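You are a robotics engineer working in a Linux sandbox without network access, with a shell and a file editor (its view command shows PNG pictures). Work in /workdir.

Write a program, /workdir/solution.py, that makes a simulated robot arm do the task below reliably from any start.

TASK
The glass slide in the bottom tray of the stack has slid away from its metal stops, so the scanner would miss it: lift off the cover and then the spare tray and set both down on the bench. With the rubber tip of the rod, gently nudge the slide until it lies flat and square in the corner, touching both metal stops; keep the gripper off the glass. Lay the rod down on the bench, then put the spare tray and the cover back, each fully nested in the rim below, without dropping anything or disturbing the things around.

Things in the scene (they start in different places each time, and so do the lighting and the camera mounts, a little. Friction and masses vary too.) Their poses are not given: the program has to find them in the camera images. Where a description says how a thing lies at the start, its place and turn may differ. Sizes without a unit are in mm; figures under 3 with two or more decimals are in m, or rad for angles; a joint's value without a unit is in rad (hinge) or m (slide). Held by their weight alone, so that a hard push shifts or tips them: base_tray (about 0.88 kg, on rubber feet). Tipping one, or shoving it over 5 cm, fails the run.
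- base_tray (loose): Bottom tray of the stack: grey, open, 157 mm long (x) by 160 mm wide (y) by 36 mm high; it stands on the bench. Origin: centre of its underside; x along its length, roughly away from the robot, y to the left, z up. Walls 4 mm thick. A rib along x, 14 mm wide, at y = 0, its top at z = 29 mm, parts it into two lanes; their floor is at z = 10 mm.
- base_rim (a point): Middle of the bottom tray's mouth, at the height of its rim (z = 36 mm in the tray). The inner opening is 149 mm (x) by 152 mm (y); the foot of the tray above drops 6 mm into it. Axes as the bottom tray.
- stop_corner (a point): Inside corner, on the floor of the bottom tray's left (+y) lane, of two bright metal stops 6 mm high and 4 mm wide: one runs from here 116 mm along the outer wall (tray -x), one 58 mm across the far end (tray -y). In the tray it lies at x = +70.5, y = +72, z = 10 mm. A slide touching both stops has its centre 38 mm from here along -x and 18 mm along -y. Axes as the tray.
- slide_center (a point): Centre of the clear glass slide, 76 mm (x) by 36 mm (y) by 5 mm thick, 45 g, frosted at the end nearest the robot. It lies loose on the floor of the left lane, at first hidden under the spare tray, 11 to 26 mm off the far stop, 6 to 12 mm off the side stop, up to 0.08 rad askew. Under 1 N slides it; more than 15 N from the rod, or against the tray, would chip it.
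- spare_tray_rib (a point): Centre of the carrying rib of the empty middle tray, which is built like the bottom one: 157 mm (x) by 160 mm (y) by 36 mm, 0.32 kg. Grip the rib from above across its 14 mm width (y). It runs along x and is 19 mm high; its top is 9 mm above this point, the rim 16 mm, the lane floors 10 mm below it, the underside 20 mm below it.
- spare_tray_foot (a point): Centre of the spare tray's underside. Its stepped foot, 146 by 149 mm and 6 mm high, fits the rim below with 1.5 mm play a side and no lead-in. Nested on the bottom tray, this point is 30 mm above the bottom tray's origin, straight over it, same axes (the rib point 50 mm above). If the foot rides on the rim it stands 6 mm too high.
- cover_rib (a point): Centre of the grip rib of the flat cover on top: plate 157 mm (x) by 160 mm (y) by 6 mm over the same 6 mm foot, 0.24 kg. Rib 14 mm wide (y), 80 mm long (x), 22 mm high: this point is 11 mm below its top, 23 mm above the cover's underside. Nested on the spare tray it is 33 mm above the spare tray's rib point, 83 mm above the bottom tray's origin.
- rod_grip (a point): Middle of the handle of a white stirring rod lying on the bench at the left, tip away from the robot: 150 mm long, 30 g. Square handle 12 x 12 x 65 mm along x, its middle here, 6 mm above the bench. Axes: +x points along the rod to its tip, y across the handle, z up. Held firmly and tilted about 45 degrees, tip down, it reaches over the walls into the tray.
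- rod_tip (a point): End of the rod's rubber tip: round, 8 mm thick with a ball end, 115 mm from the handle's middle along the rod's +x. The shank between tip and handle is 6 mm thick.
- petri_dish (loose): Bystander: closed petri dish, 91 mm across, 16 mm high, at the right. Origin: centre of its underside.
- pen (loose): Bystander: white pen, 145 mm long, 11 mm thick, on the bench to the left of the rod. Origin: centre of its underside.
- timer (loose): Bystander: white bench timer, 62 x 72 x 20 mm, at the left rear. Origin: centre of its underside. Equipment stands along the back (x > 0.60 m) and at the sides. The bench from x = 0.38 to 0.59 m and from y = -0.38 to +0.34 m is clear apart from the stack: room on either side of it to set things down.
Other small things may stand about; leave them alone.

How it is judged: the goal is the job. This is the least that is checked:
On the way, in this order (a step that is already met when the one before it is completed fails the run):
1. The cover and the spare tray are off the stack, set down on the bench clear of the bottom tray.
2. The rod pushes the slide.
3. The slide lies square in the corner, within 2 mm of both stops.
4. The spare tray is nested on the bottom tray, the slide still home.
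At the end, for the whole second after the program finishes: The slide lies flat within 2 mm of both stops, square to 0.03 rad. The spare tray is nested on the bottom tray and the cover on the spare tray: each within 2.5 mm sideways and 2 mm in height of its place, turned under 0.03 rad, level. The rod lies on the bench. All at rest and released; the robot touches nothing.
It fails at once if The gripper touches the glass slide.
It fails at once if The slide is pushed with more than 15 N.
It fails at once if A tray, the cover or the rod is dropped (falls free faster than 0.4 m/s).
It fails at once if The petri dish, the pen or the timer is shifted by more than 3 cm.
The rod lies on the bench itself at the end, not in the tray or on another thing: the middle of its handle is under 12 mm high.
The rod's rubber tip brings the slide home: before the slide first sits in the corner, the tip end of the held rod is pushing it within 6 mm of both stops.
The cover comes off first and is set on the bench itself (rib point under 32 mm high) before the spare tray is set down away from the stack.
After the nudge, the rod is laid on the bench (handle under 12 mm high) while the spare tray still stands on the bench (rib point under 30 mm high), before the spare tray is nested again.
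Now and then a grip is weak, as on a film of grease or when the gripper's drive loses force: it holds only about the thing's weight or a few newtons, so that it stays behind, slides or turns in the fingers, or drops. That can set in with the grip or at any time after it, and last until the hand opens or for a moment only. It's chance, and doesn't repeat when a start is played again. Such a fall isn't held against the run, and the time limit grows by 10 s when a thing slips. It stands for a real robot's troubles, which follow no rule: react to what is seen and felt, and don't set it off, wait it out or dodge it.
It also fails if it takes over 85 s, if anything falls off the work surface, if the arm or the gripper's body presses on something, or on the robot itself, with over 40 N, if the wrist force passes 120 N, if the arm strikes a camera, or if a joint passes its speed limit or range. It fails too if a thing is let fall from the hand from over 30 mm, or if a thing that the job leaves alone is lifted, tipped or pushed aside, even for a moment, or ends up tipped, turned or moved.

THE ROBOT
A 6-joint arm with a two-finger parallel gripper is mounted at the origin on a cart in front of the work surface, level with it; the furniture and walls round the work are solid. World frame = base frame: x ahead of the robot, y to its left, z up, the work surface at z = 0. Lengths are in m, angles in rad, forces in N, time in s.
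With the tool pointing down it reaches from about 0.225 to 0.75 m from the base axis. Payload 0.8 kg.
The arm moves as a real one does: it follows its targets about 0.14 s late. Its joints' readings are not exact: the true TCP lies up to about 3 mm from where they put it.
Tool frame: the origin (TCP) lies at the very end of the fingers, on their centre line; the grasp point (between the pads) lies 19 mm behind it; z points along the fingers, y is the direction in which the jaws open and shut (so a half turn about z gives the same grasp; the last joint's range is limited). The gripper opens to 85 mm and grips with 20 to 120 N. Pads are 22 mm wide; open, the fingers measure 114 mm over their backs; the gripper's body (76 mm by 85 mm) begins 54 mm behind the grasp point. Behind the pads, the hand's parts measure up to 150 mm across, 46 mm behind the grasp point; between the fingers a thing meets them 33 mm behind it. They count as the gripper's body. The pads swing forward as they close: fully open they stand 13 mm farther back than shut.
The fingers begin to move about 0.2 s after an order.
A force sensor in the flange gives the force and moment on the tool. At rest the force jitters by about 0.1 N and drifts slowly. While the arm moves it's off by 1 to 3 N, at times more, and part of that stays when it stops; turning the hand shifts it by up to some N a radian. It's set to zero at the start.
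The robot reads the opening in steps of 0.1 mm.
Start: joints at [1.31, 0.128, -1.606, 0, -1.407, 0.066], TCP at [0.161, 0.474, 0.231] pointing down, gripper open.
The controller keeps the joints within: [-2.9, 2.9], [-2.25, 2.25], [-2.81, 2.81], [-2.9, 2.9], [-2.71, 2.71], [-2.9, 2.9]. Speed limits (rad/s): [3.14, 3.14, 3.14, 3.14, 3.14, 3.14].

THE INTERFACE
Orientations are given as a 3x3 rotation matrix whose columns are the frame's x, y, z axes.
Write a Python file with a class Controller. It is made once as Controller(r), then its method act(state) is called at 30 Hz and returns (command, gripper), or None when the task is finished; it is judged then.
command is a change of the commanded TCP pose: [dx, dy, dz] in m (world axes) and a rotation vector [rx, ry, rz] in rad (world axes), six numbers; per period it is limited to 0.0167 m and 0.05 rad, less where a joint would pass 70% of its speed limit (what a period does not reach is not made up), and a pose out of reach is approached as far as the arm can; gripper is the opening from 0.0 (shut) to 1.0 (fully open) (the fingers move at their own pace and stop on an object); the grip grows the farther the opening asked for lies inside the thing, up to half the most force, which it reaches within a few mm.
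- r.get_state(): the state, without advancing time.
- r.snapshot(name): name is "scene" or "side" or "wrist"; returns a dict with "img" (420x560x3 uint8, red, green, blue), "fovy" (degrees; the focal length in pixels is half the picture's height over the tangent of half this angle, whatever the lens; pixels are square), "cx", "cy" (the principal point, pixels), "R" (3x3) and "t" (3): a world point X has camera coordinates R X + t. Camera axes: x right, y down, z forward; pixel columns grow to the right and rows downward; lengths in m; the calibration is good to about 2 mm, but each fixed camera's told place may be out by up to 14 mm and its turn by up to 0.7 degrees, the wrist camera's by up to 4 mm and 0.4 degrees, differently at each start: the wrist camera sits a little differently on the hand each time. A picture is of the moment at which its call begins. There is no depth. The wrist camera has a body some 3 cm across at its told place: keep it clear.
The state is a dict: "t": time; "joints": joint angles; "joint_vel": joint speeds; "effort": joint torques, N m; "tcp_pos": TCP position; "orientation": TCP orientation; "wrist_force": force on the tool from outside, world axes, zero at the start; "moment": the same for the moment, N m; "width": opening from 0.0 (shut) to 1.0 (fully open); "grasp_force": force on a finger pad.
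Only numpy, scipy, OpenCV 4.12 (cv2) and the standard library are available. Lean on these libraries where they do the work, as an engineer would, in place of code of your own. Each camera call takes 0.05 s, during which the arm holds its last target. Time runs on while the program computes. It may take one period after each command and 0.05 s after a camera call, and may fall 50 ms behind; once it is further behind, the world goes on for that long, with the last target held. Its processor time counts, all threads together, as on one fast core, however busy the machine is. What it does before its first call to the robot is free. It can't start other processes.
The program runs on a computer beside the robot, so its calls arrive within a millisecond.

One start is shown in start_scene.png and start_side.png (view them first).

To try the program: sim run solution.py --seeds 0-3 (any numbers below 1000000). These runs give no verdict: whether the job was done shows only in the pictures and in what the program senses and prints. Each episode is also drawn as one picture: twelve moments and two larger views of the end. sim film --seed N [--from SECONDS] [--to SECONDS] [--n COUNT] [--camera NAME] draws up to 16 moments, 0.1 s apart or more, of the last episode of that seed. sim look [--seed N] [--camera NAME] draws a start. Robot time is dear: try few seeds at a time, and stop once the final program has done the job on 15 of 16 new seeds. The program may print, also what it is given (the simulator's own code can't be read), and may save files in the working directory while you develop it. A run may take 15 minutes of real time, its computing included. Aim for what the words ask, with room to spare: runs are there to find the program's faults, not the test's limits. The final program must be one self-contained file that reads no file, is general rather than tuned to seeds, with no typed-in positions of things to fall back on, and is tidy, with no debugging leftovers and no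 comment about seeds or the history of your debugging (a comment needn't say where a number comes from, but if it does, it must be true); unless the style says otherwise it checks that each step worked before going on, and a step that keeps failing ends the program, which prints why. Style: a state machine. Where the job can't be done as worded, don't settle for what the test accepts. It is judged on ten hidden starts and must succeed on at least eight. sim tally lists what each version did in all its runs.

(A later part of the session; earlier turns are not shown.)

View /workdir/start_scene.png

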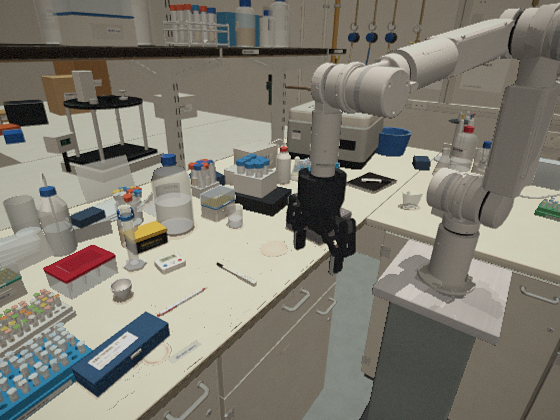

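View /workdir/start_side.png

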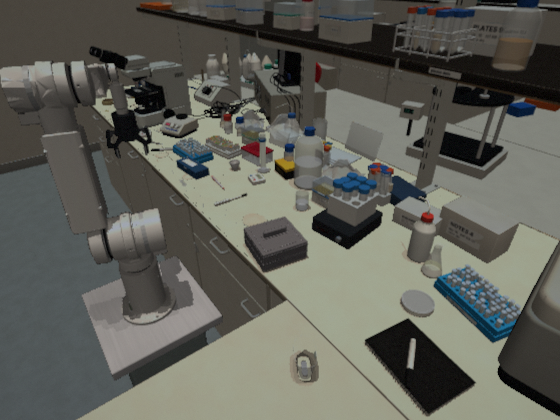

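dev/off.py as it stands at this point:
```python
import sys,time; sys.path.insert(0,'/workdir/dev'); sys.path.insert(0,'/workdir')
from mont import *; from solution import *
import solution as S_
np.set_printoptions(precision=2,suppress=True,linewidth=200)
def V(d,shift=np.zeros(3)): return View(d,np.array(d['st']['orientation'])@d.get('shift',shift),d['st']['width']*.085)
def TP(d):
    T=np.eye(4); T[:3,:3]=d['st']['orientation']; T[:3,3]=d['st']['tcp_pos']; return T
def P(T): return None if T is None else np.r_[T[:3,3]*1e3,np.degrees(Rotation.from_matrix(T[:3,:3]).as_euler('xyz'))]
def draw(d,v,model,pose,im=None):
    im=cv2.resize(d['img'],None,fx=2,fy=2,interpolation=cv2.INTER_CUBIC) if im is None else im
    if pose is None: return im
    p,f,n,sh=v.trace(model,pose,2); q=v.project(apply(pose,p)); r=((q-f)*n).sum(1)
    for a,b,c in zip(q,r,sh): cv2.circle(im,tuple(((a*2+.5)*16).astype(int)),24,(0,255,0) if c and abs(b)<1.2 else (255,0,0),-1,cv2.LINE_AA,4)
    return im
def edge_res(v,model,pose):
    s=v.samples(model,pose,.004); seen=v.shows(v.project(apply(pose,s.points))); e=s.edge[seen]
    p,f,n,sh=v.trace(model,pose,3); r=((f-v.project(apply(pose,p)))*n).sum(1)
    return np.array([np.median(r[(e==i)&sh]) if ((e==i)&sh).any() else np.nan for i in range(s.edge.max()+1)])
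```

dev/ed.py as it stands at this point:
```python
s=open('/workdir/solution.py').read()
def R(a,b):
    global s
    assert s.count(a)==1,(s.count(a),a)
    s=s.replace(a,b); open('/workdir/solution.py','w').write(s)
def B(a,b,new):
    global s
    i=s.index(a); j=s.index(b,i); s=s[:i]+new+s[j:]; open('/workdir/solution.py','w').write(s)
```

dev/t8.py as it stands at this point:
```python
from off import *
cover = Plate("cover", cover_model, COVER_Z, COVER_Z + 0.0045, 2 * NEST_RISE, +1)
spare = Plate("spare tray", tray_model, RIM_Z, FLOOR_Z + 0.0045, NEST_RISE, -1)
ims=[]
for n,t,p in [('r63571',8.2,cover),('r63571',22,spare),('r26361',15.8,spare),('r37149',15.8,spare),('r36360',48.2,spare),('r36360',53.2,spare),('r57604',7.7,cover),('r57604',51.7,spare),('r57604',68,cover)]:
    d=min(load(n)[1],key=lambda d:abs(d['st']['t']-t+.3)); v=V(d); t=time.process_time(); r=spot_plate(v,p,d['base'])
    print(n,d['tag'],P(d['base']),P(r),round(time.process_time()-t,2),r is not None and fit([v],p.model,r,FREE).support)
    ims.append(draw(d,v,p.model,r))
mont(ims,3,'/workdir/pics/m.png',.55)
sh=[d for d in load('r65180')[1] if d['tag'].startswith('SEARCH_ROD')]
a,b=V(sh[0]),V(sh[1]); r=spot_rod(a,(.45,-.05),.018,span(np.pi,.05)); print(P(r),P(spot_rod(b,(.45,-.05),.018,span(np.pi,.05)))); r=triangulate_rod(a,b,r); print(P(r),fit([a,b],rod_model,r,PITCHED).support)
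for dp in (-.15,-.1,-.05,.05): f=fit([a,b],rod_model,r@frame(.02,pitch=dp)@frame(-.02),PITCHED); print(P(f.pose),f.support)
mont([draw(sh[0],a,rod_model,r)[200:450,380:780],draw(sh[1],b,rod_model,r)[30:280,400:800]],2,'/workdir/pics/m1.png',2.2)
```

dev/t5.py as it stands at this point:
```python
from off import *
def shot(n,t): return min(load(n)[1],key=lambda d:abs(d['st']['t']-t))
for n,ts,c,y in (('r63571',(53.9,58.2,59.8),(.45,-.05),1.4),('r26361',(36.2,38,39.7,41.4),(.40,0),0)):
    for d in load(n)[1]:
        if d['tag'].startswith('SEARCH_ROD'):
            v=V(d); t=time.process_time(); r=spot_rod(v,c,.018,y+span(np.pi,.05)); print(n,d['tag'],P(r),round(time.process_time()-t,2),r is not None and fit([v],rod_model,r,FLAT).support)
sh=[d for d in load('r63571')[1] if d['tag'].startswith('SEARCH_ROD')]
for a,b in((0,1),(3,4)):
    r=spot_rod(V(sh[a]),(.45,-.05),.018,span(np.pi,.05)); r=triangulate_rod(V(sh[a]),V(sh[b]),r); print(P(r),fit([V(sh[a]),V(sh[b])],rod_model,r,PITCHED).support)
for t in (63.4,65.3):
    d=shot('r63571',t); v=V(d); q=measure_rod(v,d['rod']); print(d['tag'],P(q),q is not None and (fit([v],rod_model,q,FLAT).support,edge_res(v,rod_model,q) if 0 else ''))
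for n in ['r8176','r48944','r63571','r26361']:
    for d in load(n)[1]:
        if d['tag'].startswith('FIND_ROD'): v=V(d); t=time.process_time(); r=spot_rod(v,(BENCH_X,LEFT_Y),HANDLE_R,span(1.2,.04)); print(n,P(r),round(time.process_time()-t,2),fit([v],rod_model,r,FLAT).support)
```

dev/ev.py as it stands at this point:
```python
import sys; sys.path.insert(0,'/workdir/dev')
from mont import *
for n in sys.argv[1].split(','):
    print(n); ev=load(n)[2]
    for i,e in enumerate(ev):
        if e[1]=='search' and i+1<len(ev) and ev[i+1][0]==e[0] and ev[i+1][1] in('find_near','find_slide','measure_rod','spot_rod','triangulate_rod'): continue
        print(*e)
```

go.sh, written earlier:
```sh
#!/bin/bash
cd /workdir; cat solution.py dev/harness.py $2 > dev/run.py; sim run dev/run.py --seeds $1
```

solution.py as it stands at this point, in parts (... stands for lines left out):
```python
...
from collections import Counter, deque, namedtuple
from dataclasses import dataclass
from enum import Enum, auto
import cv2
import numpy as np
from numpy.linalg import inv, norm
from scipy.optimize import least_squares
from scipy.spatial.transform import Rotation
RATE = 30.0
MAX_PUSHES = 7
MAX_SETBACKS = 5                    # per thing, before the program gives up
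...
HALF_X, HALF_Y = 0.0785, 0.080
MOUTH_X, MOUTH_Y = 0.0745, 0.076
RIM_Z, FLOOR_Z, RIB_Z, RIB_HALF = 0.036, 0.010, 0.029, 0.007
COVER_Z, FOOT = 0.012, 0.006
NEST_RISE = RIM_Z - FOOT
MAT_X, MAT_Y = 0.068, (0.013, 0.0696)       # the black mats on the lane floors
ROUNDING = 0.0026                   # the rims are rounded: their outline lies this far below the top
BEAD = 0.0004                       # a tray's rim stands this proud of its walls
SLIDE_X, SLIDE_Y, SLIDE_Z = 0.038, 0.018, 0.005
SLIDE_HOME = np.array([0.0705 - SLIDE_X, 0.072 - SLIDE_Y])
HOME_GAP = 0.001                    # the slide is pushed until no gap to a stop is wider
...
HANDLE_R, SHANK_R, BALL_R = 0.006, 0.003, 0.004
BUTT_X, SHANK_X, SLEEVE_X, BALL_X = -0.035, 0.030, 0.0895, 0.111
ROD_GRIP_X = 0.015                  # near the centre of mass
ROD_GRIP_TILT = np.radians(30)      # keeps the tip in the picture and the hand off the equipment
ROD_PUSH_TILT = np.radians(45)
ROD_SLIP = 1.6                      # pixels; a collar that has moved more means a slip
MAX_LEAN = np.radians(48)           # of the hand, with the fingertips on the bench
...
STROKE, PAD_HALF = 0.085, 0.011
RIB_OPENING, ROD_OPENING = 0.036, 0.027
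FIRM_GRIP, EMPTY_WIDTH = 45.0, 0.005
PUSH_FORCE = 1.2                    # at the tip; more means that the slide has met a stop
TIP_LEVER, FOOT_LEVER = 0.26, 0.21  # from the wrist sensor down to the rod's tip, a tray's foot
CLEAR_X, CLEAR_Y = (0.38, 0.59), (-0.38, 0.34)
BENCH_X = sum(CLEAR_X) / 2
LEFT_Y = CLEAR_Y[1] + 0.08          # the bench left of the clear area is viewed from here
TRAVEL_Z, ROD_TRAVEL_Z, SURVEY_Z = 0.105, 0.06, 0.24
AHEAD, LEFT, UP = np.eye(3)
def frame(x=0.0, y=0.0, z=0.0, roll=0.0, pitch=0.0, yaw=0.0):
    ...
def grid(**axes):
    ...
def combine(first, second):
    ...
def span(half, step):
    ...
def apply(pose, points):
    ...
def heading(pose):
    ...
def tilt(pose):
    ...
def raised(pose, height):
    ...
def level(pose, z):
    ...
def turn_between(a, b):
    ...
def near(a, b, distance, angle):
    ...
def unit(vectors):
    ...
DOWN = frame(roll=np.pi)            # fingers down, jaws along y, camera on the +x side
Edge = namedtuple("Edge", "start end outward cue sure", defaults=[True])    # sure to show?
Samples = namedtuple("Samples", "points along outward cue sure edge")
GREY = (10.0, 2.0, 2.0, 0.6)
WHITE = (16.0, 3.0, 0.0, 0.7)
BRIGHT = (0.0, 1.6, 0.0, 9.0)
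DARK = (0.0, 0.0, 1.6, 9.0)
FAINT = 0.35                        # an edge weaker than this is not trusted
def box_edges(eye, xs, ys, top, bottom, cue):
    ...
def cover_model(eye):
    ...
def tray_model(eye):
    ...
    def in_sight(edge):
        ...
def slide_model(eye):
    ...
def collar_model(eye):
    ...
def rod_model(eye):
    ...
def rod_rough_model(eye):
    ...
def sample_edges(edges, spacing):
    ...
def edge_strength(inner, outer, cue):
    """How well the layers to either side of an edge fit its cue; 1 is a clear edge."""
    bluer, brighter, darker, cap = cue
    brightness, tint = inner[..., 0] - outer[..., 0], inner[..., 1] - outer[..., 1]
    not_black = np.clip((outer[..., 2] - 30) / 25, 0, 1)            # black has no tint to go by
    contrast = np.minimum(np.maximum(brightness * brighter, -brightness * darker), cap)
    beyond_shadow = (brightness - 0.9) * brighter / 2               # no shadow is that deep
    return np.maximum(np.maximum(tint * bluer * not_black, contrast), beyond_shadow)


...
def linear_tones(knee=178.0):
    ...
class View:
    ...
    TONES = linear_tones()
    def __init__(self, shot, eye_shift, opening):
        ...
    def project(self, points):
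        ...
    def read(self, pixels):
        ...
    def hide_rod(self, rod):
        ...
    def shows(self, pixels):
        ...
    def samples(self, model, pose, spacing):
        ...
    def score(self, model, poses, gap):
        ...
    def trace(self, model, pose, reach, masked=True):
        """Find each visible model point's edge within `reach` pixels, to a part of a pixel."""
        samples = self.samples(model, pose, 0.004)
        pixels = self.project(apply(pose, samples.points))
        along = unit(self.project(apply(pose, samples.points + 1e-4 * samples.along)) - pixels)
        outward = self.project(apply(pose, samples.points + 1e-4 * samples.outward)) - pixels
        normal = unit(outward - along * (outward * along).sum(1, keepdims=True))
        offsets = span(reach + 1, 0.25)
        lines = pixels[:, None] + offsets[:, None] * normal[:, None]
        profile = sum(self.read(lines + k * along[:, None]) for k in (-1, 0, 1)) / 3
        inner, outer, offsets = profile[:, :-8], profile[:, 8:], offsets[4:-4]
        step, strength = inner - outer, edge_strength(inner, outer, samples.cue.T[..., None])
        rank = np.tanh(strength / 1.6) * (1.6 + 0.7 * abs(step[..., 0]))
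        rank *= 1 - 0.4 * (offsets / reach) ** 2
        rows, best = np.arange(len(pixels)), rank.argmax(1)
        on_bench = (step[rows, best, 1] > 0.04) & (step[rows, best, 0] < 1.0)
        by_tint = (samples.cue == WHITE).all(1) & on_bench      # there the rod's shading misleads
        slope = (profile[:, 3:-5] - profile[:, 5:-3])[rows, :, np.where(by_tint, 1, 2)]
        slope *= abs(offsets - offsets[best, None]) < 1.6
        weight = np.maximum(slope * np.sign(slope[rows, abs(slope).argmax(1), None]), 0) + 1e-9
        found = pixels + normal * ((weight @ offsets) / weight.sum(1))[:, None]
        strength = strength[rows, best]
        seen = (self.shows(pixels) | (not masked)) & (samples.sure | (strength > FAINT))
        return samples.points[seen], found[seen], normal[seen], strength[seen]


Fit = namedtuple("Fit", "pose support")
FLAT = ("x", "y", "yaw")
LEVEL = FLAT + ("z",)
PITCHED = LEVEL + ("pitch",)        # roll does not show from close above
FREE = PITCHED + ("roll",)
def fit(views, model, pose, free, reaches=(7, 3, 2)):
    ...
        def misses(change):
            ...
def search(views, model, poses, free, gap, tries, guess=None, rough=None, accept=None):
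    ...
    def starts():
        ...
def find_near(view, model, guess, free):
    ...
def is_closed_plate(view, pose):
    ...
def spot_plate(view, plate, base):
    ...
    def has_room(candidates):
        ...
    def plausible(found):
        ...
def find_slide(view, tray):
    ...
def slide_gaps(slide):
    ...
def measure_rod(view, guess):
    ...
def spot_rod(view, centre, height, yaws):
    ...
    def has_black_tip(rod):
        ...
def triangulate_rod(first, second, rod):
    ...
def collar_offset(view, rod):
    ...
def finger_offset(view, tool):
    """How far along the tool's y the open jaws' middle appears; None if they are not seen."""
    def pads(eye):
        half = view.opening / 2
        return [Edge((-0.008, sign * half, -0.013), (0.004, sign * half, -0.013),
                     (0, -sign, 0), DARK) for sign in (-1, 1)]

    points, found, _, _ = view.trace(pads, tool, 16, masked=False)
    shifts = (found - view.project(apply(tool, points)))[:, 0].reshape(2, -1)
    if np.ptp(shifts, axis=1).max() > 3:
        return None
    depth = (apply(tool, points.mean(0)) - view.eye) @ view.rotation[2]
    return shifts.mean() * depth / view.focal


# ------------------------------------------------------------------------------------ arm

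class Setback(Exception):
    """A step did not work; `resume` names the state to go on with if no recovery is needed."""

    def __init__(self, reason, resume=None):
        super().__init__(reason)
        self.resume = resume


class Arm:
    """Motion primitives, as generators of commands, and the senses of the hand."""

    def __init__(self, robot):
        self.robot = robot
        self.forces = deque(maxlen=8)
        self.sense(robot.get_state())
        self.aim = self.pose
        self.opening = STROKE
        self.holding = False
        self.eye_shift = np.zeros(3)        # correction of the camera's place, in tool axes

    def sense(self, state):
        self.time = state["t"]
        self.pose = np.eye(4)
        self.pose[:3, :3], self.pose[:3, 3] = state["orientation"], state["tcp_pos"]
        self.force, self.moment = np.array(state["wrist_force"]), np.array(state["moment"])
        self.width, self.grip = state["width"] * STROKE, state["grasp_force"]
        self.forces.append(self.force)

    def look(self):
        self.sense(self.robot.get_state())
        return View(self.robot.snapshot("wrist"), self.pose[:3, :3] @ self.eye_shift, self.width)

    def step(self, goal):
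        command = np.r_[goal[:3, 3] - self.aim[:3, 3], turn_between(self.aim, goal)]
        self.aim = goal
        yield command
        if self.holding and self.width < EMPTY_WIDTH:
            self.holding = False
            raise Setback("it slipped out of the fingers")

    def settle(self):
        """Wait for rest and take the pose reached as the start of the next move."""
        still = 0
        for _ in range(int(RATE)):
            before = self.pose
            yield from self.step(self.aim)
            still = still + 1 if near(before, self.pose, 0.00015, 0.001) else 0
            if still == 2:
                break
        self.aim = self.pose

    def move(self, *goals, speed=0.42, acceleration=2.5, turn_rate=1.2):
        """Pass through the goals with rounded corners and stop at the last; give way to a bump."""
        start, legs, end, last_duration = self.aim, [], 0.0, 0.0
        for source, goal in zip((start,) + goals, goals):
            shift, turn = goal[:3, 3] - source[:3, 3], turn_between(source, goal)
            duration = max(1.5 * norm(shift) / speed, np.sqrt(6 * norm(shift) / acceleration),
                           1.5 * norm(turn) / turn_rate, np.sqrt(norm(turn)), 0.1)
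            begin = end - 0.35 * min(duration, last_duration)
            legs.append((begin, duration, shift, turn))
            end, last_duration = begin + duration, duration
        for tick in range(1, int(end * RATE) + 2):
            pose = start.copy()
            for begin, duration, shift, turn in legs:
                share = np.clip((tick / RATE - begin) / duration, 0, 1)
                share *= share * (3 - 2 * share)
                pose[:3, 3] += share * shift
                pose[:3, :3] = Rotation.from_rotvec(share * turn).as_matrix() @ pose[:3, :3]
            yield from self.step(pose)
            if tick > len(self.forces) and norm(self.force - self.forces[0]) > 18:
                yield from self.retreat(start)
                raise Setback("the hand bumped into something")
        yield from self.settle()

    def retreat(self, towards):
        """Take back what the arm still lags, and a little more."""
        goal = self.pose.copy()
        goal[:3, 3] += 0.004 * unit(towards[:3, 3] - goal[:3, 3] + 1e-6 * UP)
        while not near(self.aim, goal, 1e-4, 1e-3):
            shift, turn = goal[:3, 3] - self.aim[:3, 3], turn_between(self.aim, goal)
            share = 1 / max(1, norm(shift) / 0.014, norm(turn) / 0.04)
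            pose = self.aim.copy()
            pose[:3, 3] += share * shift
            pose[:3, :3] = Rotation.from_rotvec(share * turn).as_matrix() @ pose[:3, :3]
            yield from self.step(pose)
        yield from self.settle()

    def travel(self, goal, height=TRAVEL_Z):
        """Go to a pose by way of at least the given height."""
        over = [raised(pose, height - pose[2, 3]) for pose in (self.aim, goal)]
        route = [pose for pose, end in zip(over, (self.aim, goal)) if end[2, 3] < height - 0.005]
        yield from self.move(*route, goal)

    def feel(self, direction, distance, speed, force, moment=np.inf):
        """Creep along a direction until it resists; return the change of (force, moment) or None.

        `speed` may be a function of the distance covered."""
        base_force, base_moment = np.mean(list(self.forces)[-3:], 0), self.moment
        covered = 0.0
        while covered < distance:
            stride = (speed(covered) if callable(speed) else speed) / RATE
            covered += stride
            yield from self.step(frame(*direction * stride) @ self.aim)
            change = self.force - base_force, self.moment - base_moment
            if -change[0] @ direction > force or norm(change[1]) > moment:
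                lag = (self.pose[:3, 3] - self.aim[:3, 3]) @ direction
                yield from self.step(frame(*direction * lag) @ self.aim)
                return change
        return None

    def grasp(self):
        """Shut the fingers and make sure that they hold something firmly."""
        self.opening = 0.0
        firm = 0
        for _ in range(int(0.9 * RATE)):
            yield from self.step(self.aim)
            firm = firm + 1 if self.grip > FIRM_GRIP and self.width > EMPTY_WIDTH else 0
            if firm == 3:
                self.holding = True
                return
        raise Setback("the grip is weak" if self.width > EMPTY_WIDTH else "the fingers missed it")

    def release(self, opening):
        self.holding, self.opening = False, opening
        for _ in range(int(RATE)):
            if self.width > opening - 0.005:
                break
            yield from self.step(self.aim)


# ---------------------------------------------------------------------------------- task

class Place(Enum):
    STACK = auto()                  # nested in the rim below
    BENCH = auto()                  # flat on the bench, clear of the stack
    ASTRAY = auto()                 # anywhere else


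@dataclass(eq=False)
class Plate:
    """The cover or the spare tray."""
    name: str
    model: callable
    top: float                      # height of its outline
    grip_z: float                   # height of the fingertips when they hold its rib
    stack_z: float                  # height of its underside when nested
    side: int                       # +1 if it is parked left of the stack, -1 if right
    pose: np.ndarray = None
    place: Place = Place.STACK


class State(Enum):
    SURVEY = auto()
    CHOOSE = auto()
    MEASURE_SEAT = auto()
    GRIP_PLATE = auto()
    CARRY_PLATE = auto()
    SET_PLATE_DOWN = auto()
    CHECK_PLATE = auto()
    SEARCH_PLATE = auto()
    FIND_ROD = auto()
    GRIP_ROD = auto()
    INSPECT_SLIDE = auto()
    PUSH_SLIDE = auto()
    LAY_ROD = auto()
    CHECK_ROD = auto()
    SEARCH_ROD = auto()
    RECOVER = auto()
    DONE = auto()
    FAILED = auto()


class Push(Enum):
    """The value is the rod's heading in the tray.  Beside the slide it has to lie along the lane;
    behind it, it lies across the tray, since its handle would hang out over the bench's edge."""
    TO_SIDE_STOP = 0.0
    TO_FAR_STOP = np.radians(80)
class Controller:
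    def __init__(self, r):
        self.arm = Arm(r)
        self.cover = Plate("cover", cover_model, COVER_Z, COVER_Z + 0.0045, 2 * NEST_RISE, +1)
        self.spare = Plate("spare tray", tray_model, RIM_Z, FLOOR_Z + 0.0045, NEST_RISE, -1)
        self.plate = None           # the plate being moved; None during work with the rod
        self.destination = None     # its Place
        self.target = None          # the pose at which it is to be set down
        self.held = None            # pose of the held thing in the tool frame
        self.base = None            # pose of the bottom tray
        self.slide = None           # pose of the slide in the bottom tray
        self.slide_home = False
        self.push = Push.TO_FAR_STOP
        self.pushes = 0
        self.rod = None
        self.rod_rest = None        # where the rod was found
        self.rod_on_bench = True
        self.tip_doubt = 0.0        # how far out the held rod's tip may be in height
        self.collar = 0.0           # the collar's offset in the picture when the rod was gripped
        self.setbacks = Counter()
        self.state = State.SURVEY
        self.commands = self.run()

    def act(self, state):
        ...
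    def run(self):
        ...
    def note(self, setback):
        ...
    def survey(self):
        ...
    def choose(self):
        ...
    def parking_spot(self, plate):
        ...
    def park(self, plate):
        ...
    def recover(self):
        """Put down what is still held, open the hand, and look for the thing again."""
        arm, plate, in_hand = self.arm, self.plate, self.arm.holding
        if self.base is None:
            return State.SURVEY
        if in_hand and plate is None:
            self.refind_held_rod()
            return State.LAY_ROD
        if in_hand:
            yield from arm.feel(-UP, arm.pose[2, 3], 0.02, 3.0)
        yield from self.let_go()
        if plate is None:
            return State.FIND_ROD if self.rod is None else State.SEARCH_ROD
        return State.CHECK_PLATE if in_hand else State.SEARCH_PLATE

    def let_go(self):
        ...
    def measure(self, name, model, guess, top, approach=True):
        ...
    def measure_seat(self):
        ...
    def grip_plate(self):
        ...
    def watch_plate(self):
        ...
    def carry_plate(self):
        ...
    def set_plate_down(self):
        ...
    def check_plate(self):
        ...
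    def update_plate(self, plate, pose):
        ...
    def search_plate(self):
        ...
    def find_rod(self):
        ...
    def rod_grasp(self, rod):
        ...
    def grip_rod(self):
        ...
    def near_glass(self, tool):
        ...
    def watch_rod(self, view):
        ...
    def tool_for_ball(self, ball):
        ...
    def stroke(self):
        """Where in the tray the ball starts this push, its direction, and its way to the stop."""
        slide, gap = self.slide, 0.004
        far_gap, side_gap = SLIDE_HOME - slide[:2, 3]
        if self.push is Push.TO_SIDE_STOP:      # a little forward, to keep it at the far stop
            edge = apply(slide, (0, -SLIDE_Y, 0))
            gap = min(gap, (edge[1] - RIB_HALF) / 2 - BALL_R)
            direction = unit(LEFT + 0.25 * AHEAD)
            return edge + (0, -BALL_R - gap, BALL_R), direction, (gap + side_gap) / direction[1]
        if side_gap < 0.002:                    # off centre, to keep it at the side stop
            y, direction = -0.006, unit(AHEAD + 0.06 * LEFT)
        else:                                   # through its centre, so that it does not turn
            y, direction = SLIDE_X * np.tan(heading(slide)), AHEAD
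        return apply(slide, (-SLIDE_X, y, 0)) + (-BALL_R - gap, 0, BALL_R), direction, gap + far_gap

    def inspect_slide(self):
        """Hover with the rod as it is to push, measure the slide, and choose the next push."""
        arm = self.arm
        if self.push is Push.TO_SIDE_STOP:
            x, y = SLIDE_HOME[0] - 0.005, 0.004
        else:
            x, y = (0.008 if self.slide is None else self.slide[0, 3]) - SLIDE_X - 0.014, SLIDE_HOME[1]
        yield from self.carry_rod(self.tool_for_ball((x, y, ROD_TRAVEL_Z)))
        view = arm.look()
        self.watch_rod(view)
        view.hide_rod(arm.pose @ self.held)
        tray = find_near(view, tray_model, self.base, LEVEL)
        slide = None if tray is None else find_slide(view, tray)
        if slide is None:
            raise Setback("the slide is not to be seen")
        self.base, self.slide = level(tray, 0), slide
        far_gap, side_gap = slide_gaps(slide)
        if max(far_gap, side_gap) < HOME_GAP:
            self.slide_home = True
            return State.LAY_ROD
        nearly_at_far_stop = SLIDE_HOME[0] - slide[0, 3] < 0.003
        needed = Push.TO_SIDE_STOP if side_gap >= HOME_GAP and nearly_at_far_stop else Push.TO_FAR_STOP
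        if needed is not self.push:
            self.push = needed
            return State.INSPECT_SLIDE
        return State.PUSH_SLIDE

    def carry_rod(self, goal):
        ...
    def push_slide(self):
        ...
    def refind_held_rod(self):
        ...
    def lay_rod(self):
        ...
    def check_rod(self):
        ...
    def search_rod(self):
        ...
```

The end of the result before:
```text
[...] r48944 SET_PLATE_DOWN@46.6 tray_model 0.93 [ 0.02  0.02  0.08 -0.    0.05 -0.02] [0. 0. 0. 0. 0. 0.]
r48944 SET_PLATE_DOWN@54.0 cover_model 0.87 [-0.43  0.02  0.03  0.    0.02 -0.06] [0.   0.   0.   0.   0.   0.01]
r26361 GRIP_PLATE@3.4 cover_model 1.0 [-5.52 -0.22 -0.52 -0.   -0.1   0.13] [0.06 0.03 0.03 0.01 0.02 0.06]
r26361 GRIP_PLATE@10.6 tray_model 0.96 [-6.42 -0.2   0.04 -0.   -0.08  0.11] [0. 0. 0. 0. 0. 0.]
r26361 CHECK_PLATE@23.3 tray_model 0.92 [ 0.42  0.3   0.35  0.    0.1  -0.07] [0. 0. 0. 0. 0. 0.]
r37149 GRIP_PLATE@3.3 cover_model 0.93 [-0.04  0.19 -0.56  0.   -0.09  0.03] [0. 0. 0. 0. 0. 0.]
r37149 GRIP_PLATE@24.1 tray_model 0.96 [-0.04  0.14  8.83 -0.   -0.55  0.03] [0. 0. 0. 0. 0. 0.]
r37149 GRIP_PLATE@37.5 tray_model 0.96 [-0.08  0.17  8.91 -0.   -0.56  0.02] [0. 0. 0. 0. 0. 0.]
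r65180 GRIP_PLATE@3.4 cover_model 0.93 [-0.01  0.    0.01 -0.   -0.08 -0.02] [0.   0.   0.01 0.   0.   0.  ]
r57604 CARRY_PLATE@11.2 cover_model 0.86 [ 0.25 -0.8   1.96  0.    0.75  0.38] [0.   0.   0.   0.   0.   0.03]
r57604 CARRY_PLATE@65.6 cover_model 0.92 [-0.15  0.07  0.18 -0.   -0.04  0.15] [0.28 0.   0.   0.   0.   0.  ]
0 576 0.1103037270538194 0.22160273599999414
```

```bash
cd /workdir/dev; cat > t9.py <<'E'
from off import *
sh=[d for d in load('r65180')[1] if d['tag'].startswith('SEARCH_ROD')]
a,b=V(sh[0]),V(sh[1]); r=spot_rod(a,(.45,-.05),.018,span(np.pi,.05)); print(fit([a],rod_model,r,FLAT).support)
p,f,n,st=a.trace(rod_model,r,7); res=((f-a.project(apply(r,p)))*n).sum(1); print(np.c_[p[:,0]*1e3,p[:,1]*1e3,res,st].T.round(1))
u=a.project(apply(r,np.array([.07,0,0]))).round().astype(int); print(sh[0]['img'][u[1]-7:u[1]+8,u[0]].T); print(a.layers[u[1]-7:u[1]+8,u[0]].T)
E
python3 t9.py
```

```text
0.76106778438778
[[ 89.5  89.5  89.5 -29.8 -26.2 -22.5 -18.9 -15.2 -11.6  -8.   -4.3  -0.7   3.    6.6  10.2  13.9  17.5  21.2  24.8 -29.8 -26.2 -22.5 -18.9 -15.2 -11.6  -8.   -4.3  -0.7   3.    6.6  10.2  13.9
   17.5  21.2  24.8  34.8  38.3  41.9  45.5  49.   52.6  56.2  59.8  63.3  66.9  70.5  74.   77.6  81.2  84.7  34.8  38.3  41.9  45.5  49.   52.6  56.2  59.8  63.3  66.9  70.5  74.   77.6  81.2
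   84.7  91.2  95.7  91.2  95.7 100.2 104.8 109.3 114.9 114.9 114.9]
 [ -1.2   0.1   1.4   6.2   6.2   6.2   6.2   6.2   6.2   6.2   6.2   6.2   6.2   6.2   6.2   6.2   6.2   6.2   6.2  -6.2  -6.2  -6.2  -6.2  -6.2  -6.2  -6.2  -6.2  -6.2  -6.2  -6.2  -6.2  -6.2
   -6.2  -6.2  -6.2   3.    3.    3.    3.    3.    3.    3.    3.    3.    3.    3.    3.    3.    3.    3.   -3.   -3.   -3.   -3.   -3.   -3.   -3.   -3.   -3.   -3.   -3.   -3.   -3.   -3.
   -3.    4.    4.   -4.   -4.   -4.   -4.   -4.   -0.4   0.    0.4]
 [ -0.3   0.    0.1  -1.8  -2.4  -2.   -1.9  -1.8   0.1   0.4   0.2   0.6   0.3   0.6  -1.3   0.5  -1.1   0.9  -0.9  -0.1  -0.7   1.5   0.1  -0.1  -0.5   0.8  -1.2   0.5  -1.4   0.4  -1.4   0.2
    0.1  -2.   -0.1  -1.   -5.9  -0.9  -0.8  -0.8  -0.6  -0.6  -0.4  -0.4  -0.2  -5.    2.1  -5.   -4.8  -4.8  -2.7  -2.9  -3.   -3.2  -1.3  -3.4  -3.5  -3.6  -3.7  -3.7  -1.9  -3.8  -2.2  -3.9
   -2.3  -4.1   4.4  -0.1   0.4   0.1   0.1   0.3   6.9   6.8   6.8]
 [  1.    2.    2.6   2.3   2.1   1.3   2.2   1.2   1.7   1.3   2.2   1.6   1.9   1.9   1.8   1.    2.3   2.3   2.    2.9   2.4   0.7   2.1   1.    1.3   1.3   2.    0.7   1.7   0.8   2.    0.8
    2.1   2.    2.3   2.4   1.9   2.6   2.    2.3   2.2   2.3   2.3   2.    2.4   1.4   1.3   1.8   1.8   2.    2.2   2.3   2.1   2.1   1.8   2.1   2.1   1.9   1.7   1.8   1.    2.1   1.    1.8
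    1.    0.6   0.4   2.1   2.4   2.4   2.5   2.7   0.8   0.8   0.8]]
[[ 36  37  36  37  37  36 153 231 238 239 240 234 189  76  33]
 [ 37  37  37  37  37  36 147 229 241 243 242 234 182  74  33]
 [ 37  38  37  36  36  36 137 219 237 244 241 225 169  70  33]]
[[  3.8    3.81   3.8    3.8    3.8    3.78   5.03   5.49   5.59   5.63   5.62   5.53   5.24   4.4    3.71]
 [  0.02   0.02   0.02  -0.02  -0.02   0.    -0.11  -0.08  -0.01   0.06   0.01  -0.07  -0.11  -0.08   0.  ]
 [ 36.67  37.33  36.67  36.67  36.67  36.   145.67 235.37 260.28 270.28 266.71 243.59 180.03  73.33  33.  ]]
```

```bash
cd /workdir/dev; python3 - <<'E'
from ed import *
R("not_black = np.clip((outer[..., 2] - 30) / 25, 0, 1) ","not_black = np.clip((outer[..., 2] - 38) / 18, 0, 1) ")
R("""        offsets = span(reach + 1, 0.25)
""","""        offsets = np.arange(-reach - 1, reach + 3.6, 0.25)
""")
R("""        inner, outer, offsets = profile[:, :-8], profile[:, 8:], offsets[4:-4]
""","""        inner, outer, offsets = profile[:, :-18], profile[:, 8:-10].copy(), offsets[4:-14]
        outer[..., 2] = np.minimum(outer[..., 2], profile[:, 18:, 2])       # black just beyond counts
""")
R("(profile[:, 3:-5] - profile[:, 5:-3])","(profile[:, 3:-15] - profile[:, 5:-13])")
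E
OMP_NUM_THREADS=1 python3 t8.py; OMP_NUM_THREADS=1 python3 t5.py
cd ..; cat > dev/scen.json <<'E'
[[["state","PUSH_SLIDE","TO_FAR_STOP",2.0]],
 [["state","PUSH_SLIDE","TO_SIDE_STOP",1.8],["offset","cover",-2.5,-2.5]],
 [["plate","spare tray","STACK",150],["offset","cover",2.8,0]],
 [["plate","cover","STACK",170]]]
E
```

```text
r63571 SEARCH_PLATE@8.2 [494.6   -7.13   0.     0.     0.    -1.45] [487.69 154.52  -1.17   0.     0.    -1.44] 0.21 0.9706013422200371
r63571 SEARCH_PLATE@22.0 [494.6   -7.13   0.     0.     0.    -1.45] [494.97  -6.52  31.15   0.     0.    -1.51] 0.23 0.96652330225683
r26361 SEARCH_PLATE@15.8 [436.54 -16.82   0.     0.     0.     1.63] [ 458.48 -141.03   23.28   17.81    0.1     1.71] 0.29 0.9385663777994585
r37149 SEARCH_PLATE@15.8 [469.68   4.53   0.     0.     0.    -8.47] [469.46   4.84  31.1    0.     0.    -8.39] 0.26 0.9638170655998154
r36360 SEARCH_PLATE@48.2 [497.17   9.41   0.     0.     0.     3.87] [ 488.15 -153.7     0.99    0.      0.      5.38] 0.69 0.6851069212879579
r36360 SEARCH_PLATE@53.2 [497.17   9.41   0.     0.     0.     3.87] None 0.68 False
r57604 SEARCH_PLATE@7.7 [493.12  36.63   0.     0.     0.    -5.43] [485.48 210.28   0.34   0.     0.    -6.17] 0.16 1.0
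r57604 SEARCH_PLATE@51.7 [493.14  36.73   0.     0.     0.    -5.44] [ 483.56 -178.92    1.74    0.      0.      0.19] 0.23 1.0
r57604 SEARCH_PLATE@68.0 [493.16  36.73   0.     0.     0.    -5.44] [485.62 177.09  34.83 -27.17   0.09  -4.99] 0.51 0.9074808421688163
[434.77 -45.52  18.     0.     0.    83.36] [439.22 -45.97  18.     0.     0.    84.82]
[434.01 -46.57  37.83   0.     6.51  83.1 ] 0.7070397852528584
[434.03 -46.55  38.09  -0.04   6.65  83.13] 0.7071084012861275
[434.03 -46.65  37.66  -0.01   6.2   83.17] 0.7211177343545753
[434.05 -46.63  37.59   0.01   6.24  83.16] 0.7284211270625777
[434.05 -46.62  37.72  -0.     6.33  83.16] 0.7078026748026176
r63571 SEARCH_ROD@55.7 [446.5  -60.87  18.     0.     0.    78.78] 1.35 0.8860601100134041
r63571 SEARCH_ROD@56.9 [452.04 -62.79  18.     0.     0.    81.16] 1.17 0.9487118184100299
r63571 SEARCH_ROD@58.5 [446.53 -60.91  18.     0.     0.    78.81] 0.86 0.9127727054591529
r63571 SEARCH_ROD@60.0 [446.5  -60.89  18.     0.     0.    78.78] 0.5 0.9128959776181892
r63571 SEARCH_ROD@61.2 [452.4  -62.43  18.     0.     0.    81.29] 0.69 0.9575348128676585
r26361 SEARCH_ROD@36.5 [358.09  -5.38  18.     0.     0.     6.07] 1.52 0.8910150669836615
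r26361 SEARCH_ROD@38.2 [358.08  -5.4   18.     0.     0.     6.11] 0.77 0.9213683717469754
r26361 SEARCH_ROD@39.9 [358.12  -5.41  18.     0.     0.     6.11] 0.77 0.9070534716214791
r26361 SEARCH_ROD@41.6 [358.09  -5.39  18.     0.     0.     6.11] 0.85 0.9197919710406401
[449.9  -62.33  38.03   0.06   7.46  80.23] 0.9223183522475574
[449.91 -62.38  38.22   0.05   7.53  80.22] 0.9137381020682499
GRIP_ROD@63.5 [452.84 -61.72  38.73   0.21  12.14  80.1 ] (np.float64(0.9181385920185274), '')
GRIP_ROD@65.3 [452.93 -61.21  38.62   0.12  12.14  79.7 ] (np.float64(0.9355286932637914), '')
r8176 [437.58 372.94   6.     0.     0.    -0.26] 0.11 0.9981555850524411
r48944 [503.61 393.6    6.     0.     0.     0.45] 0.09 1.0
r63571 [463.48 429.63   6.     0.     0.    22.9 ] 0.08 1.0
r26361 [428.95 439.77   6.     0.     0.     1.34] 0.09 0.9935710587426281
```

```bash
cd /workdir; rm -f dev/*.lock; dev/go.sh 4-7 dev/stage.py
```

```text
seed 4: stopped at 85.00 s: out of time (85.0 s, 0.98 s of it while the program computed)
  peaks (forces smoothed over 0.04 s; joint_speed as a share of its limit): {'wrist_N': 24.95, 'joint_speed': 0.65}
  printed:
    LOG r54771
    SCENARIO [['state', 'PUSH_SLIDE', 'TO_SIDE_STOP', 1.8], ['offset', 'cover', -2.5, -2.5]]
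      [dev] staged drop ['state', 'PUSH_SLIDE', 'TO_SIDE_STOP', 1.8] 33.03
      [dev] grip 0 t 33.27 PUSH_SLIDE
    33.7 s: PUSH_SLIDE, rod: it slipped out of the fingers
      [dev] grip 0 t 33.7 RECOVER
    66.9 s: the cover rides on the rim, shifting it
    68.4 s: the cover rides on the rim, shifting it
    69.7 s: the cover rides on the rim, shifting it
    71.1 s: the cover rides on the rim, shifting it
    72.7 s: the cover rides on the rim, shifting it
    73.0 s: SET_PLATE_DOWN, cover: its foot does not find the rim's mouth
    74.4 s: CHECK_PLATE, cover: it is not yet where it belongs
seed 5: ran (73.77 s, 0.8 s of it while the program computed)
  peaks (forces smoothed over 0.04 s; joint_speed as a share of its limit): {'wrist_N': 17.19, 'joint_speed': 0.61}
  printed:
    LOG r11080
    SCENARIO [['plate', 'cover', 'STACK', 170]]
      [dev] staged drop ['plate', 'cover', 'STACK', 170] 53.67
      [dev] grip 0 t 53.9 CARRY_PLATE
    54.3 s: CARRY_PLATE, cover: it slipped out of the fingers
      [dev] grip 0 t 54.33 RECOVER
    72.3 s: done
      [dev] slide gaps [-0.18  0.32] pushes 2
seed 6: ran (73.68 s, 0.72 s of it while the program computed)
  peaks (forces smoothed over 0.04 s; joint_speed as a share of its limit): {'wrist_N': 16.73, 'joint_speed': 0.67}
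  printed:
    LOG r42110
    SCENARIO [['state', 'PUSH_SLIDE', 'TO_FAR_STOP', 2.0]]
      [dev] staged drop ['state', 'PUSH_SLIDE', 'TO_FAR_STOP', 2.0] 27.91
      [dev] grip 0 t 28.14 PUSH_SLIDE
    28.6 s: PUSH_SLIDE, rod: it slipped out of the fingers
      [dev] grip 0 t 28.57 RECOVER
    72.2 s: done
      [dev] slide gaps [-0.74  0.09] pushes 3
seed 7: ran (78.34 s, 0.51 s of it while the program computed)
  peaks (forces smoothed over 0.04 s; joint_speed as a share of its limit): {'wrist_N': 14.75, 'joint_speed': 0.6}
  printed:
    LOG r55267
    SCENARIO [['plate', 'spare tray', 'STACK', 150], ['offset', 'cover', 2.8, 0]]
      [dev] staged drop ['plate', 'spare tray', 'STACK', 150] 45.41
      [dev] grip 0 t 45.64 CARRY_PLATE
    46.1 s: CARRY_PLATE, spare tray: it slipped out of the fingers
      [dev] grip 0 t 46.08 RECOVER
    70.1 s: the cover rides on the rim, shifting it
    71.5 s: the cover rides on the rim, shifting it
    72.8 s: the cover rides on the rim, shifting it
    74.2 s: the cover rides on the rim, shifting it
    76.9 s: done
      [dev] slide gaps [-0.05  0.3 ] pushes 2
seed 4 drawn, picture: /workdir/pics/film_19_4.png
seed 5 drawn, picture: /workdir/pics/film_19_5.png
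seed 6 drawn, picture: /workdir/pics/film_19_6.png
seed 7 drawn, picture: /workdir/pics/film_19_7.png
4 run
```

```bash
cd /workdir; ev(){ python3 dev/ev.py $1 | awk -v a=$2 -v b=$3 '$1>=a&&$1<=b'; echo; }; ev r54771 23 85; ev r55267 45 85; ev r42110 24 58; ev r11080 24 36
cat > dev/t10.py <<'E'
from off import *
np.set_printoptions(precision=2)
for n,t0,t1 in (('r54771',65,73),('r55267',68,76),('r65180',72,77)):
    log=[l for l in load(n)[0] if t0<l['t']<t1 and l['state']=='SET_PLATE_DOWN']
    F=np.array([l['wrist_force'] for l in log]);M=np.array([l['moment'] for l in log]); i=6
    while i<len(log)-4:
        if F[i,2]-F[i-4:i-1,2].mean()>3:
            print(n,round(log[i]['t'],2),np.array(log[i]['tcp_pos'])*1e3)
            for k in range(0,4):
                f=F[i+k]-F[i-7:i-2].mean(0); m=M[i+k]-M[i-7:i-2].mean(0); c=np.cross(UP,m+.21*np.cross(UP,f))/f[2]; print('    ',f,m,c[:2]*1e3)
            i+=20
        i+=1
E
cd dev; python3 t10.py
```

```text
23.35 collar_offset -0.45395346911378504
23.35 STATE INSPECT_SLIDE
25.4 collar_offset -0.07849164038978744
25.4 find_near [468.6, 4.4, 1.0, 0.0, 0.0, -8.4]
25.4 find_slide [13.4, 47.2, 10.0, 0.0, 0.0, -1.4]
25.4 STATE PUSH_SLIDE
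28.98 STATE INSPECT_SLIDE
31.22 collar_offset -0.09671101275455353
31.22 find_near [468.6, 5.0, 0.8, 0.0, 0.0, -8.5]
31.22 find_slide [32.7, 46.3, 10.0, 0.0, 0.0, -0.5]
31.22 STATE PUSH_SLIDE
33.7 STATE RECOVER
34.07 STATE SEARCH_ROD
35.4 spot_rod [405.6, 24.1, 18.0, 0.0, 0.0, -3.4]
36.72 triangulate_rod [406.2, 24.7, 37.4, 0.3, 11.2, -3.6]
36.72 STATE GRIP_ROD
37.87 measure_rod [407.3, 28.6, 37.3, -0.3, 11.2, -6.5]
40.55 measure_rod [408.0, 26.0, 37.1, -0.0, 11.2, -5.2]
40.55 collar_offset 0.002817488273179698
41.33 collar_offset -0.27583529688811953
41.33 STATE INSPECT_SLIDE
42.52 collar_offset -0.2880345694481144
42.52 find_near [469.1, 7.1, 0.9, 0.0, 0.0, -9.4]
42.52 find_slide [32.7, 46.3, 10.0, 0.0, 0.0, -0.5]
42.52 STATE PUSH_SLIDE
45.97 STATE INSPECT_SLIDE
46.77 collar_offset -0.2863022486709283
46.77 find_near [469.1, 7.2, 0.9, 0.0, 0.0, -9.4]
46.77 find_slide [32.9, 53.8, 10.0, 0.0, 0.0, 0.1]
46.77 STATE LAY_ROD
50.35 STATE CHECK_ROD
51.12 measure_rod [463.3, 414.0, 6.0, 0.0, 0.0, 10.6]
51.12 STATE MEASURE_SEAT
53.23 find_near [470.0, 7.0, 0.6, -0.0, -0.1, -9.3]
53.23 find_slide [32.8, 53.9, 10.0, 0.0, 0.0, -0.1]
53.23 STATE GRIP_PLATE
54.68 find_near [485.0, -210.3, 0.4, 0.0, -0.0, -0.0]
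56.17 STATE CARRY_PLATE
57.0 search [485.3, -210.4, 51.5, -0.0, 0.0, 0.1]
58.45 search [470.1, 6.8, 49.1, 0.0, -0.1, -9.3]
58.45 STATE SET_PLATE_DOWN
60.17 STATE CHECK_PLATE
60.9 find_near [469.7, 7.1, 30.6, -0.0, -0.2, -9.3]
60.9 find_near [469.7, 7.2, 30.6, 0.0, -0.0, -9.3]
60.9 STATE GRIP_PLATE
62.3 find_near [484.4, 220.0, -0.2, 0.0, -0.1, 0.0]
63.62 STATE CARRY_PLATE
64.58 search [484.6, 219.9, 81.6, 0.0, -0.1, 0.2]
66.0 search [468.9, 4.4, 79.4, -0.0, -0.0, -9.3]
66.0 STATE SET_PLATE_DOWN
67.45 search [469.0, 4.3, 67.9, 0.0, 0.1, -9.3]
68.73 search [469.1, 5.1, 66.6, -0.0, 0.3, -9.3]
70.08 search [468.7, 4.3, 66.6, 0.0, 0.2, -9.3]
71.63 search [468.6, 5.6, 67.1, 0.0, 0.7, -9.3]
73.02 search [468.9, 5.9, 63.2, -0.0, 2.6, -9.3]
73.02 STATE RECOVER
73.73 STATE CHECK_PLATE
74.4 find_near [469.3, 6.0, 62.7, 0.0, 2.4, -9.3]
74.4 find_near [469.3, 6.0, 62.7, -0.0, 2.4, -9.3]
74.4 STATE GRIP_PLATE
75.86 STATE CARRY_PLATE
76.56 search [469.3, 6.1, 81.9, 0.0, -0.0, -9.3]
78.24 search [471.8, 221.8, 16.0, 0.0, -0.0, 0.2]
78.24 STATE SET_PLATE_DOWN
79.88 STATE CHECK_PLATE

46.08 STATE RECOVER
46.51 STATE SEARCH_PLATE
47.74 search [486.5, -16.9, 35.9, -3.5, 0.2, -5.0]
49.03 find_near [487.5, -16.1, 35.2, -3.5, -0.0, -5.0]
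49.03 find_near [487.5, -16.1, 35.2, -3.5, -0.0, -5.0]
49.03 STATE GRIP_PLATE
50.6 STATE CARRY_PLATE
51.27 search [487.9, -16.5, 56.0, -0.1, 0.1, -4.9]
52.68 search [485.2, -177.5, 16.3, 0.1, -0.1, 0.1]
52.68 STATE SET_PLATE_DOWN
54.2 STATE CHECK_PLATE
54.97 find_near [484.7, -178.9, 0.3, -0.0, 0.1, -0.0]
54.97 STATE MEASURE_SEAT
56.38 find_near [493.2, 36.7, 0.6, -0.0, 0.1, -5.4]
56.38 find_slide [32.6, 53.8, 10.0, 0.0, 0.0, 0.1]
56.38 STATE GRIP_PLATE
57.8 find_near [484.8, -178.9, 0.3, -0.0, -0.1, 0.1]
59.32 STATE CARRY_PLATE
60.15 search [485.1, -179.3, 51.6, -0.0, 0.2, 0.1]
61.57 search [493.1, 36.7, 48.9, 0.0, 0.0, -5.4]
61.57 STATE SET_PLATE_DOWN
63.28 STATE CHECK_PLATE
64.05 find_near [492.9, 36.5, 30.6, 0.0, 0.0, -5.3]
64.05 find_near [492.8, 36.5, 30.6, -0.0, 0.1, -5.3]
64.05 STATE GRIP_PLATE
65.45 find_near [484.5, 250.0, -0.2, -0.0, 0.0, 0.1]
66.77 STATE CARRY_PLATE
67.73 search [484.8, 249.7, 81.7, -0.0, -0.1, 0.2]
69.15 search [495.7, 36.7, 79.3, 0.0, 0.1, -5.3]
69.15 STATE SET_PLATE_DOWN
70.43 search [494.7, 36.3, 66.8, -0.1, 0.2, -5.3]
71.78 search [494.7, 36.8, 66.4, 0.0, 0.0, -5.4]
73.13 search [493.5, 37.4, 66.4, -0.0, 0.1, -5.3]
74.48 search [493.4, 38.3, 66.4, 0.0, 0.0, -5.3]
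76.23 STATE CHECK_PLATE
76.9 find_near [493.1, 36.9, 60.0, 0.0, 0.0, -5.3]
76.9 STATE DONE

25.89 collar_offset -0.1299395962805149
25.89 find_near [467.6, -65.7, 1.1, 0.0, 0.0, -2.5]
25.89 find_slide [7.3, 48.4, 10.0, 0.0, 0.0, 2.5]
25.89 STATE PUSH_SLIDE
28.57 STATE RECOVER
28.94 STATE SEARCH_ROD
31.21 spot_rod [420.1, -116.1, 18.0, 0.0, 0.0, 80.0]
32.43 triangulate_rod [419.9, -117.3, 38.1, 0.0, 6.8, 80.1]
32.43 STATE GRIP_ROD
34.72 measure_rod [420.5, -117.3, 38.1, 0.0, 6.8, 80.2]
37.13 measure_rod [421.4, -114.8, 37.8, 0.1, 6.8, 80.3]
37.13 collar_offset -5.245961587663135
37.88 collar_offset -5.138264682230333
37.88 STATE INSPECT_SLIDE
39.13 collar_offset -5.105942898670076
39.13 find_near [467.6, -65.7, 1.1, 0.0, 0.0, -2.5]
39.13 find_slide [11.1, 48.3, 10.0, 0.0, 0.0, 2.5]
39.13 STATE PUSH_SLIDE
43.38 STATE INSPECT_SLIDE
45.62 collar_offset -5.101414231401891
45.62 find_near [467.0, -64.4, 1.0, 0.0, 0.0, -2.5]
45.62 find_slide [32.4, 47.8, 10.0, 0.0, 0.0, 2.4]
45.62 STATE PUSH_SLIDE
49.2 STATE INSPECT_SLIDE
50.0 collar_offset -5.1050518964374225
50.0 find_near [466.9, -64.4, 1.0, 0.0, 0.0, -2.5]
50.0 find_slide [33.0, 53.9, 10.0, 0.0, 0.0, -0.0]
50.0 STATE LAY_ROD
53.92 STATE CHECK_ROD
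54.68 measure_rod [409.0, 428.7, 6.0, 0.0, 0.0, 11.9]
54.68 STATE MEASURE_SEAT
57.13 find_near [467.8, -64.4, 0.5, 0.0, 0.0, -2.5]
57.13 find_slide [33.2, 53.9, 10.0, 0.0, 0.0, 0.0]
57.13 STATE GRIP_PLATE

25.62 collar_offset -0.04890959217540748
25.62 find_near [494.9, 10.9, 0.8, 0.0, 0.0, 3.9]
25.62 find_slide [6.9, 47.8, 10.0, 0.0, 0.0, 3.2]
25.62 STATE PUSH_SLIDE
29.58 STATE INSPECT_SLIDE
31.82 collar_offset -0.0394863002585746
31.82 find_near [496.3, 9.0, 0.6, 0.0, 0.0, 3.9]
31.82 find_slide [32.2, 46.5, 10.0, 0.0, 0.0, 2.0]
31.82 STATE PUSH_SLIDE
34.97 STATE INSPECT_SLIDE
35.77 collar_offset -0.03738899702628595
35.77 find_near [496.3, 8.9, 0.5, 0.0, 0.0, 3.9]
35.77 find_slide [32.8, 53.8, 10.0, 0.0, 0.0, 0.1]
35.77 STATE LAY_ROD

r54771 66.88 [465.48   4.97  82.46]
     [-1.41  0.4   7.13] [ 0.02  0.33 -0.02] [-5.1  -8.33]
     [-1.57  0.37 10.09] [ 0.01  0.36 -0.02] [-2.96 -6.61]
     [-1.79 -0.13 10.08] [-0.07  0.43 -0.03] [-5.11 -3.76]
     [-1.92 -0.13  9.89] [-0.07  0.43 -0.02] [-2.64 -3.92]
r54771 68.37 [464.29   6.11  82.41]
     [-1.07 -0.2   6.26] [ 0.01  0.2  -0.01] [3.48 7.99]
     [-1.57  1.    9.82] [ 0.09  0.31 -0.01] [  2.51 -12.28]
     [-1.81  0.91  9.93] [ 0.03  0.37 -0.02] [  0.64 -16.07]
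     [-1.98  0.48  9.68] [ 0.01  0.36 -0.03] [ 5.96 -9.57]
r54771 69.68 [462.47   5.72  82.32]
     [-2.11  1.32  8.78] [ 0.11  0.37 -0.01] [  8.44 -18.69]
     [-1.98  2.27 10.54] [ 0.19  0.38 -0.  ] [  3.17 -27.08]
     [-2.59  1.78 10.52] [0.17 0.51 0.  ] [  3.66 -19.08]
     [-2.92  2.12 10.58] [ 0.17  0.52 -0.01] [  8.97 -26.13]
r54771 71.07 [460.41   6.9   82.19]
     [-1.08  0.68  8.  ] [0.06 0.28 0.  ] [-6.02 -9.74]
     [-1.7   0.63  9.96] [ 0.04  0.37 -0.01] [-0.94 -8.84]
     [-0.54  1.49  1.09] [0.22 0.09 0.01] [ 23.65 -84.47]
     [0.19 0.41 0.6 ] [ 0.09 -0.01  0.  ] [-52.41   9.48]
r54771 72.65 [459.45   7.7   80.13]
     [-1.78  0.71  7.88] [0.03 0.29 0.  ] [ 10.23 -14.93]
     [-2.14  0.92 11.19] [ 0.1   0.31 -0.01] [12.38 -7.94]
     [-2.89  0.56 10.92] [ 0.06  0.39 -0.01] [19.77 -5.39]
     [-2.69  0.26 10.49] [ 0.05  0.39 -0.02] [16.92 -0.53]
r55267 70.07 [495.75  36.55  82.17]
     [-1.34  0.31  4.53] [-0.04 -0.07  0.  ] [ 76.47 -22.98]
     [-1.52  0.06  5.3 ] [-0.05 -0.09 -0.  ] [ 76.87 -11.91]
     [-1.38  0.11  5.67] [-0.07 -0.12 -0.  ] [ 71.68 -16.65]
     [-1.86 -0.19  6.03] [-0.07 -0.09 -0.  ] [79.29 -4.52]
r55267 71.42 [495.48  36.8   82.01]
     [-0.55 -0.04  3.29] [-0.14 -0.09 -0.01] [ 63.32 -40.67]
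     [-1.35 -0.23  4.59] [-0.16 -0.12 -0.02] [ 87.49 -24.55]
     [-1.3  -0.1   5.43] [-0.17 -0.14 -0.02] [ 76.29 -27.27]
     [-1.42 -0.29  5.54] [-0.19 -0.11 -0.02] [ 74.47 -23.49]
r55267 72.77 [494.41  37.69  81.95]
     [-0.84  0.6   4.01] [-0.07 -0.08  0.  ] [ 65.06 -48.13]
     [-1.09  0.4   5.05] [-0.08 -0.11  0.  ] [ 66.86 -32.  ]
     [-0.97  0.25  5.68] [-0.09 -0.14 -0.  ] [ 60.82 -25.4 ]
     [-1.25  0.41  5.71] [-0.1  -0.11 -0.  ] [ 65.46 -32.97]
r55267 74.12 [493.46  38.4   81.99]
     [-0.4  -0.3   3.98] [0.18 0.13 0.02] [-12.4  60.4]
     [-0.7  -0.63  5.55] [0.28 0.22 0.05] [-12.57  73.71]
     [-0.89 -0.65  6.07] [0.33 0.25 0.06] [-11.04  76.44]
     [-0.93 -0.7   6.43] [0.33 0.25 0.07] [-8.17 73.81]
r55267 75.83 [492.74  37.1   76.56]
     [-2.01  0.46  7.54] [0.07 0.38 0.  ] [ 4.92 -3.46]
     [-2.49  1.45 11.18] [ 0.2   0.51 -0.01] [ 1.23 -9.04]
     [-2.47  1.25 11.25] [ 0.21  0.52 -0.02] [ 0.02 -4.19]
     [-2.99  1.14 10.8 ] [ 0.2   0.56 -0.01] [ 6.2 -3.9]
r65180 73.7 [469.35   7.71  50.08]
     [-1.06 -0.89  4.34] [0.16 0.17 0.01] [13.05 80.72]
     [-1.38 -0.81  5.96] [0.23 0.25 0.05] [ 6.46 67.07]
     [-1.56 -1.25  7.03] [0.26 0.28 0.06] [ 6.16 74.75]
     [-1.53 -1.2   6.89] [0.25 0.27 0.07] [ 7.74 73.13]
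r65180 75.05 [470.11   6.47  49.9 ]
     [-0.6  -0.43  4.29] [0.22 0.19 0.02] [-15.6   71.28]
     [-1.23 -0.87  6.22] [0.27 0.28 0.04] [-3.18 73.68]
     [-1.5  -0.84  6.72] [0.33 0.32 0.05] [-0.42 75.  ]
     [-1.5  -0.8   6.94] [0.34 0.33 0.07] [-2.65 72.58]
r65180 76.77 [470.2    5.57  44.51]
     [-3.8   0.5  14.79] [ 0.11  0.83 -0.  ] [-2.23 -0.01]
     [-3.82  0.36 15.06] [ 0.11  0.82 -0.01] [-1.    2.25]
     [-4.04  0.6  15.07] [0.11 0.82 0.  ] [ 1.91 -1.3 ]
     [-4.22  0.48 13.87] [ 0.09  0.87 -0.01] [ 1.21 -0.61]
```

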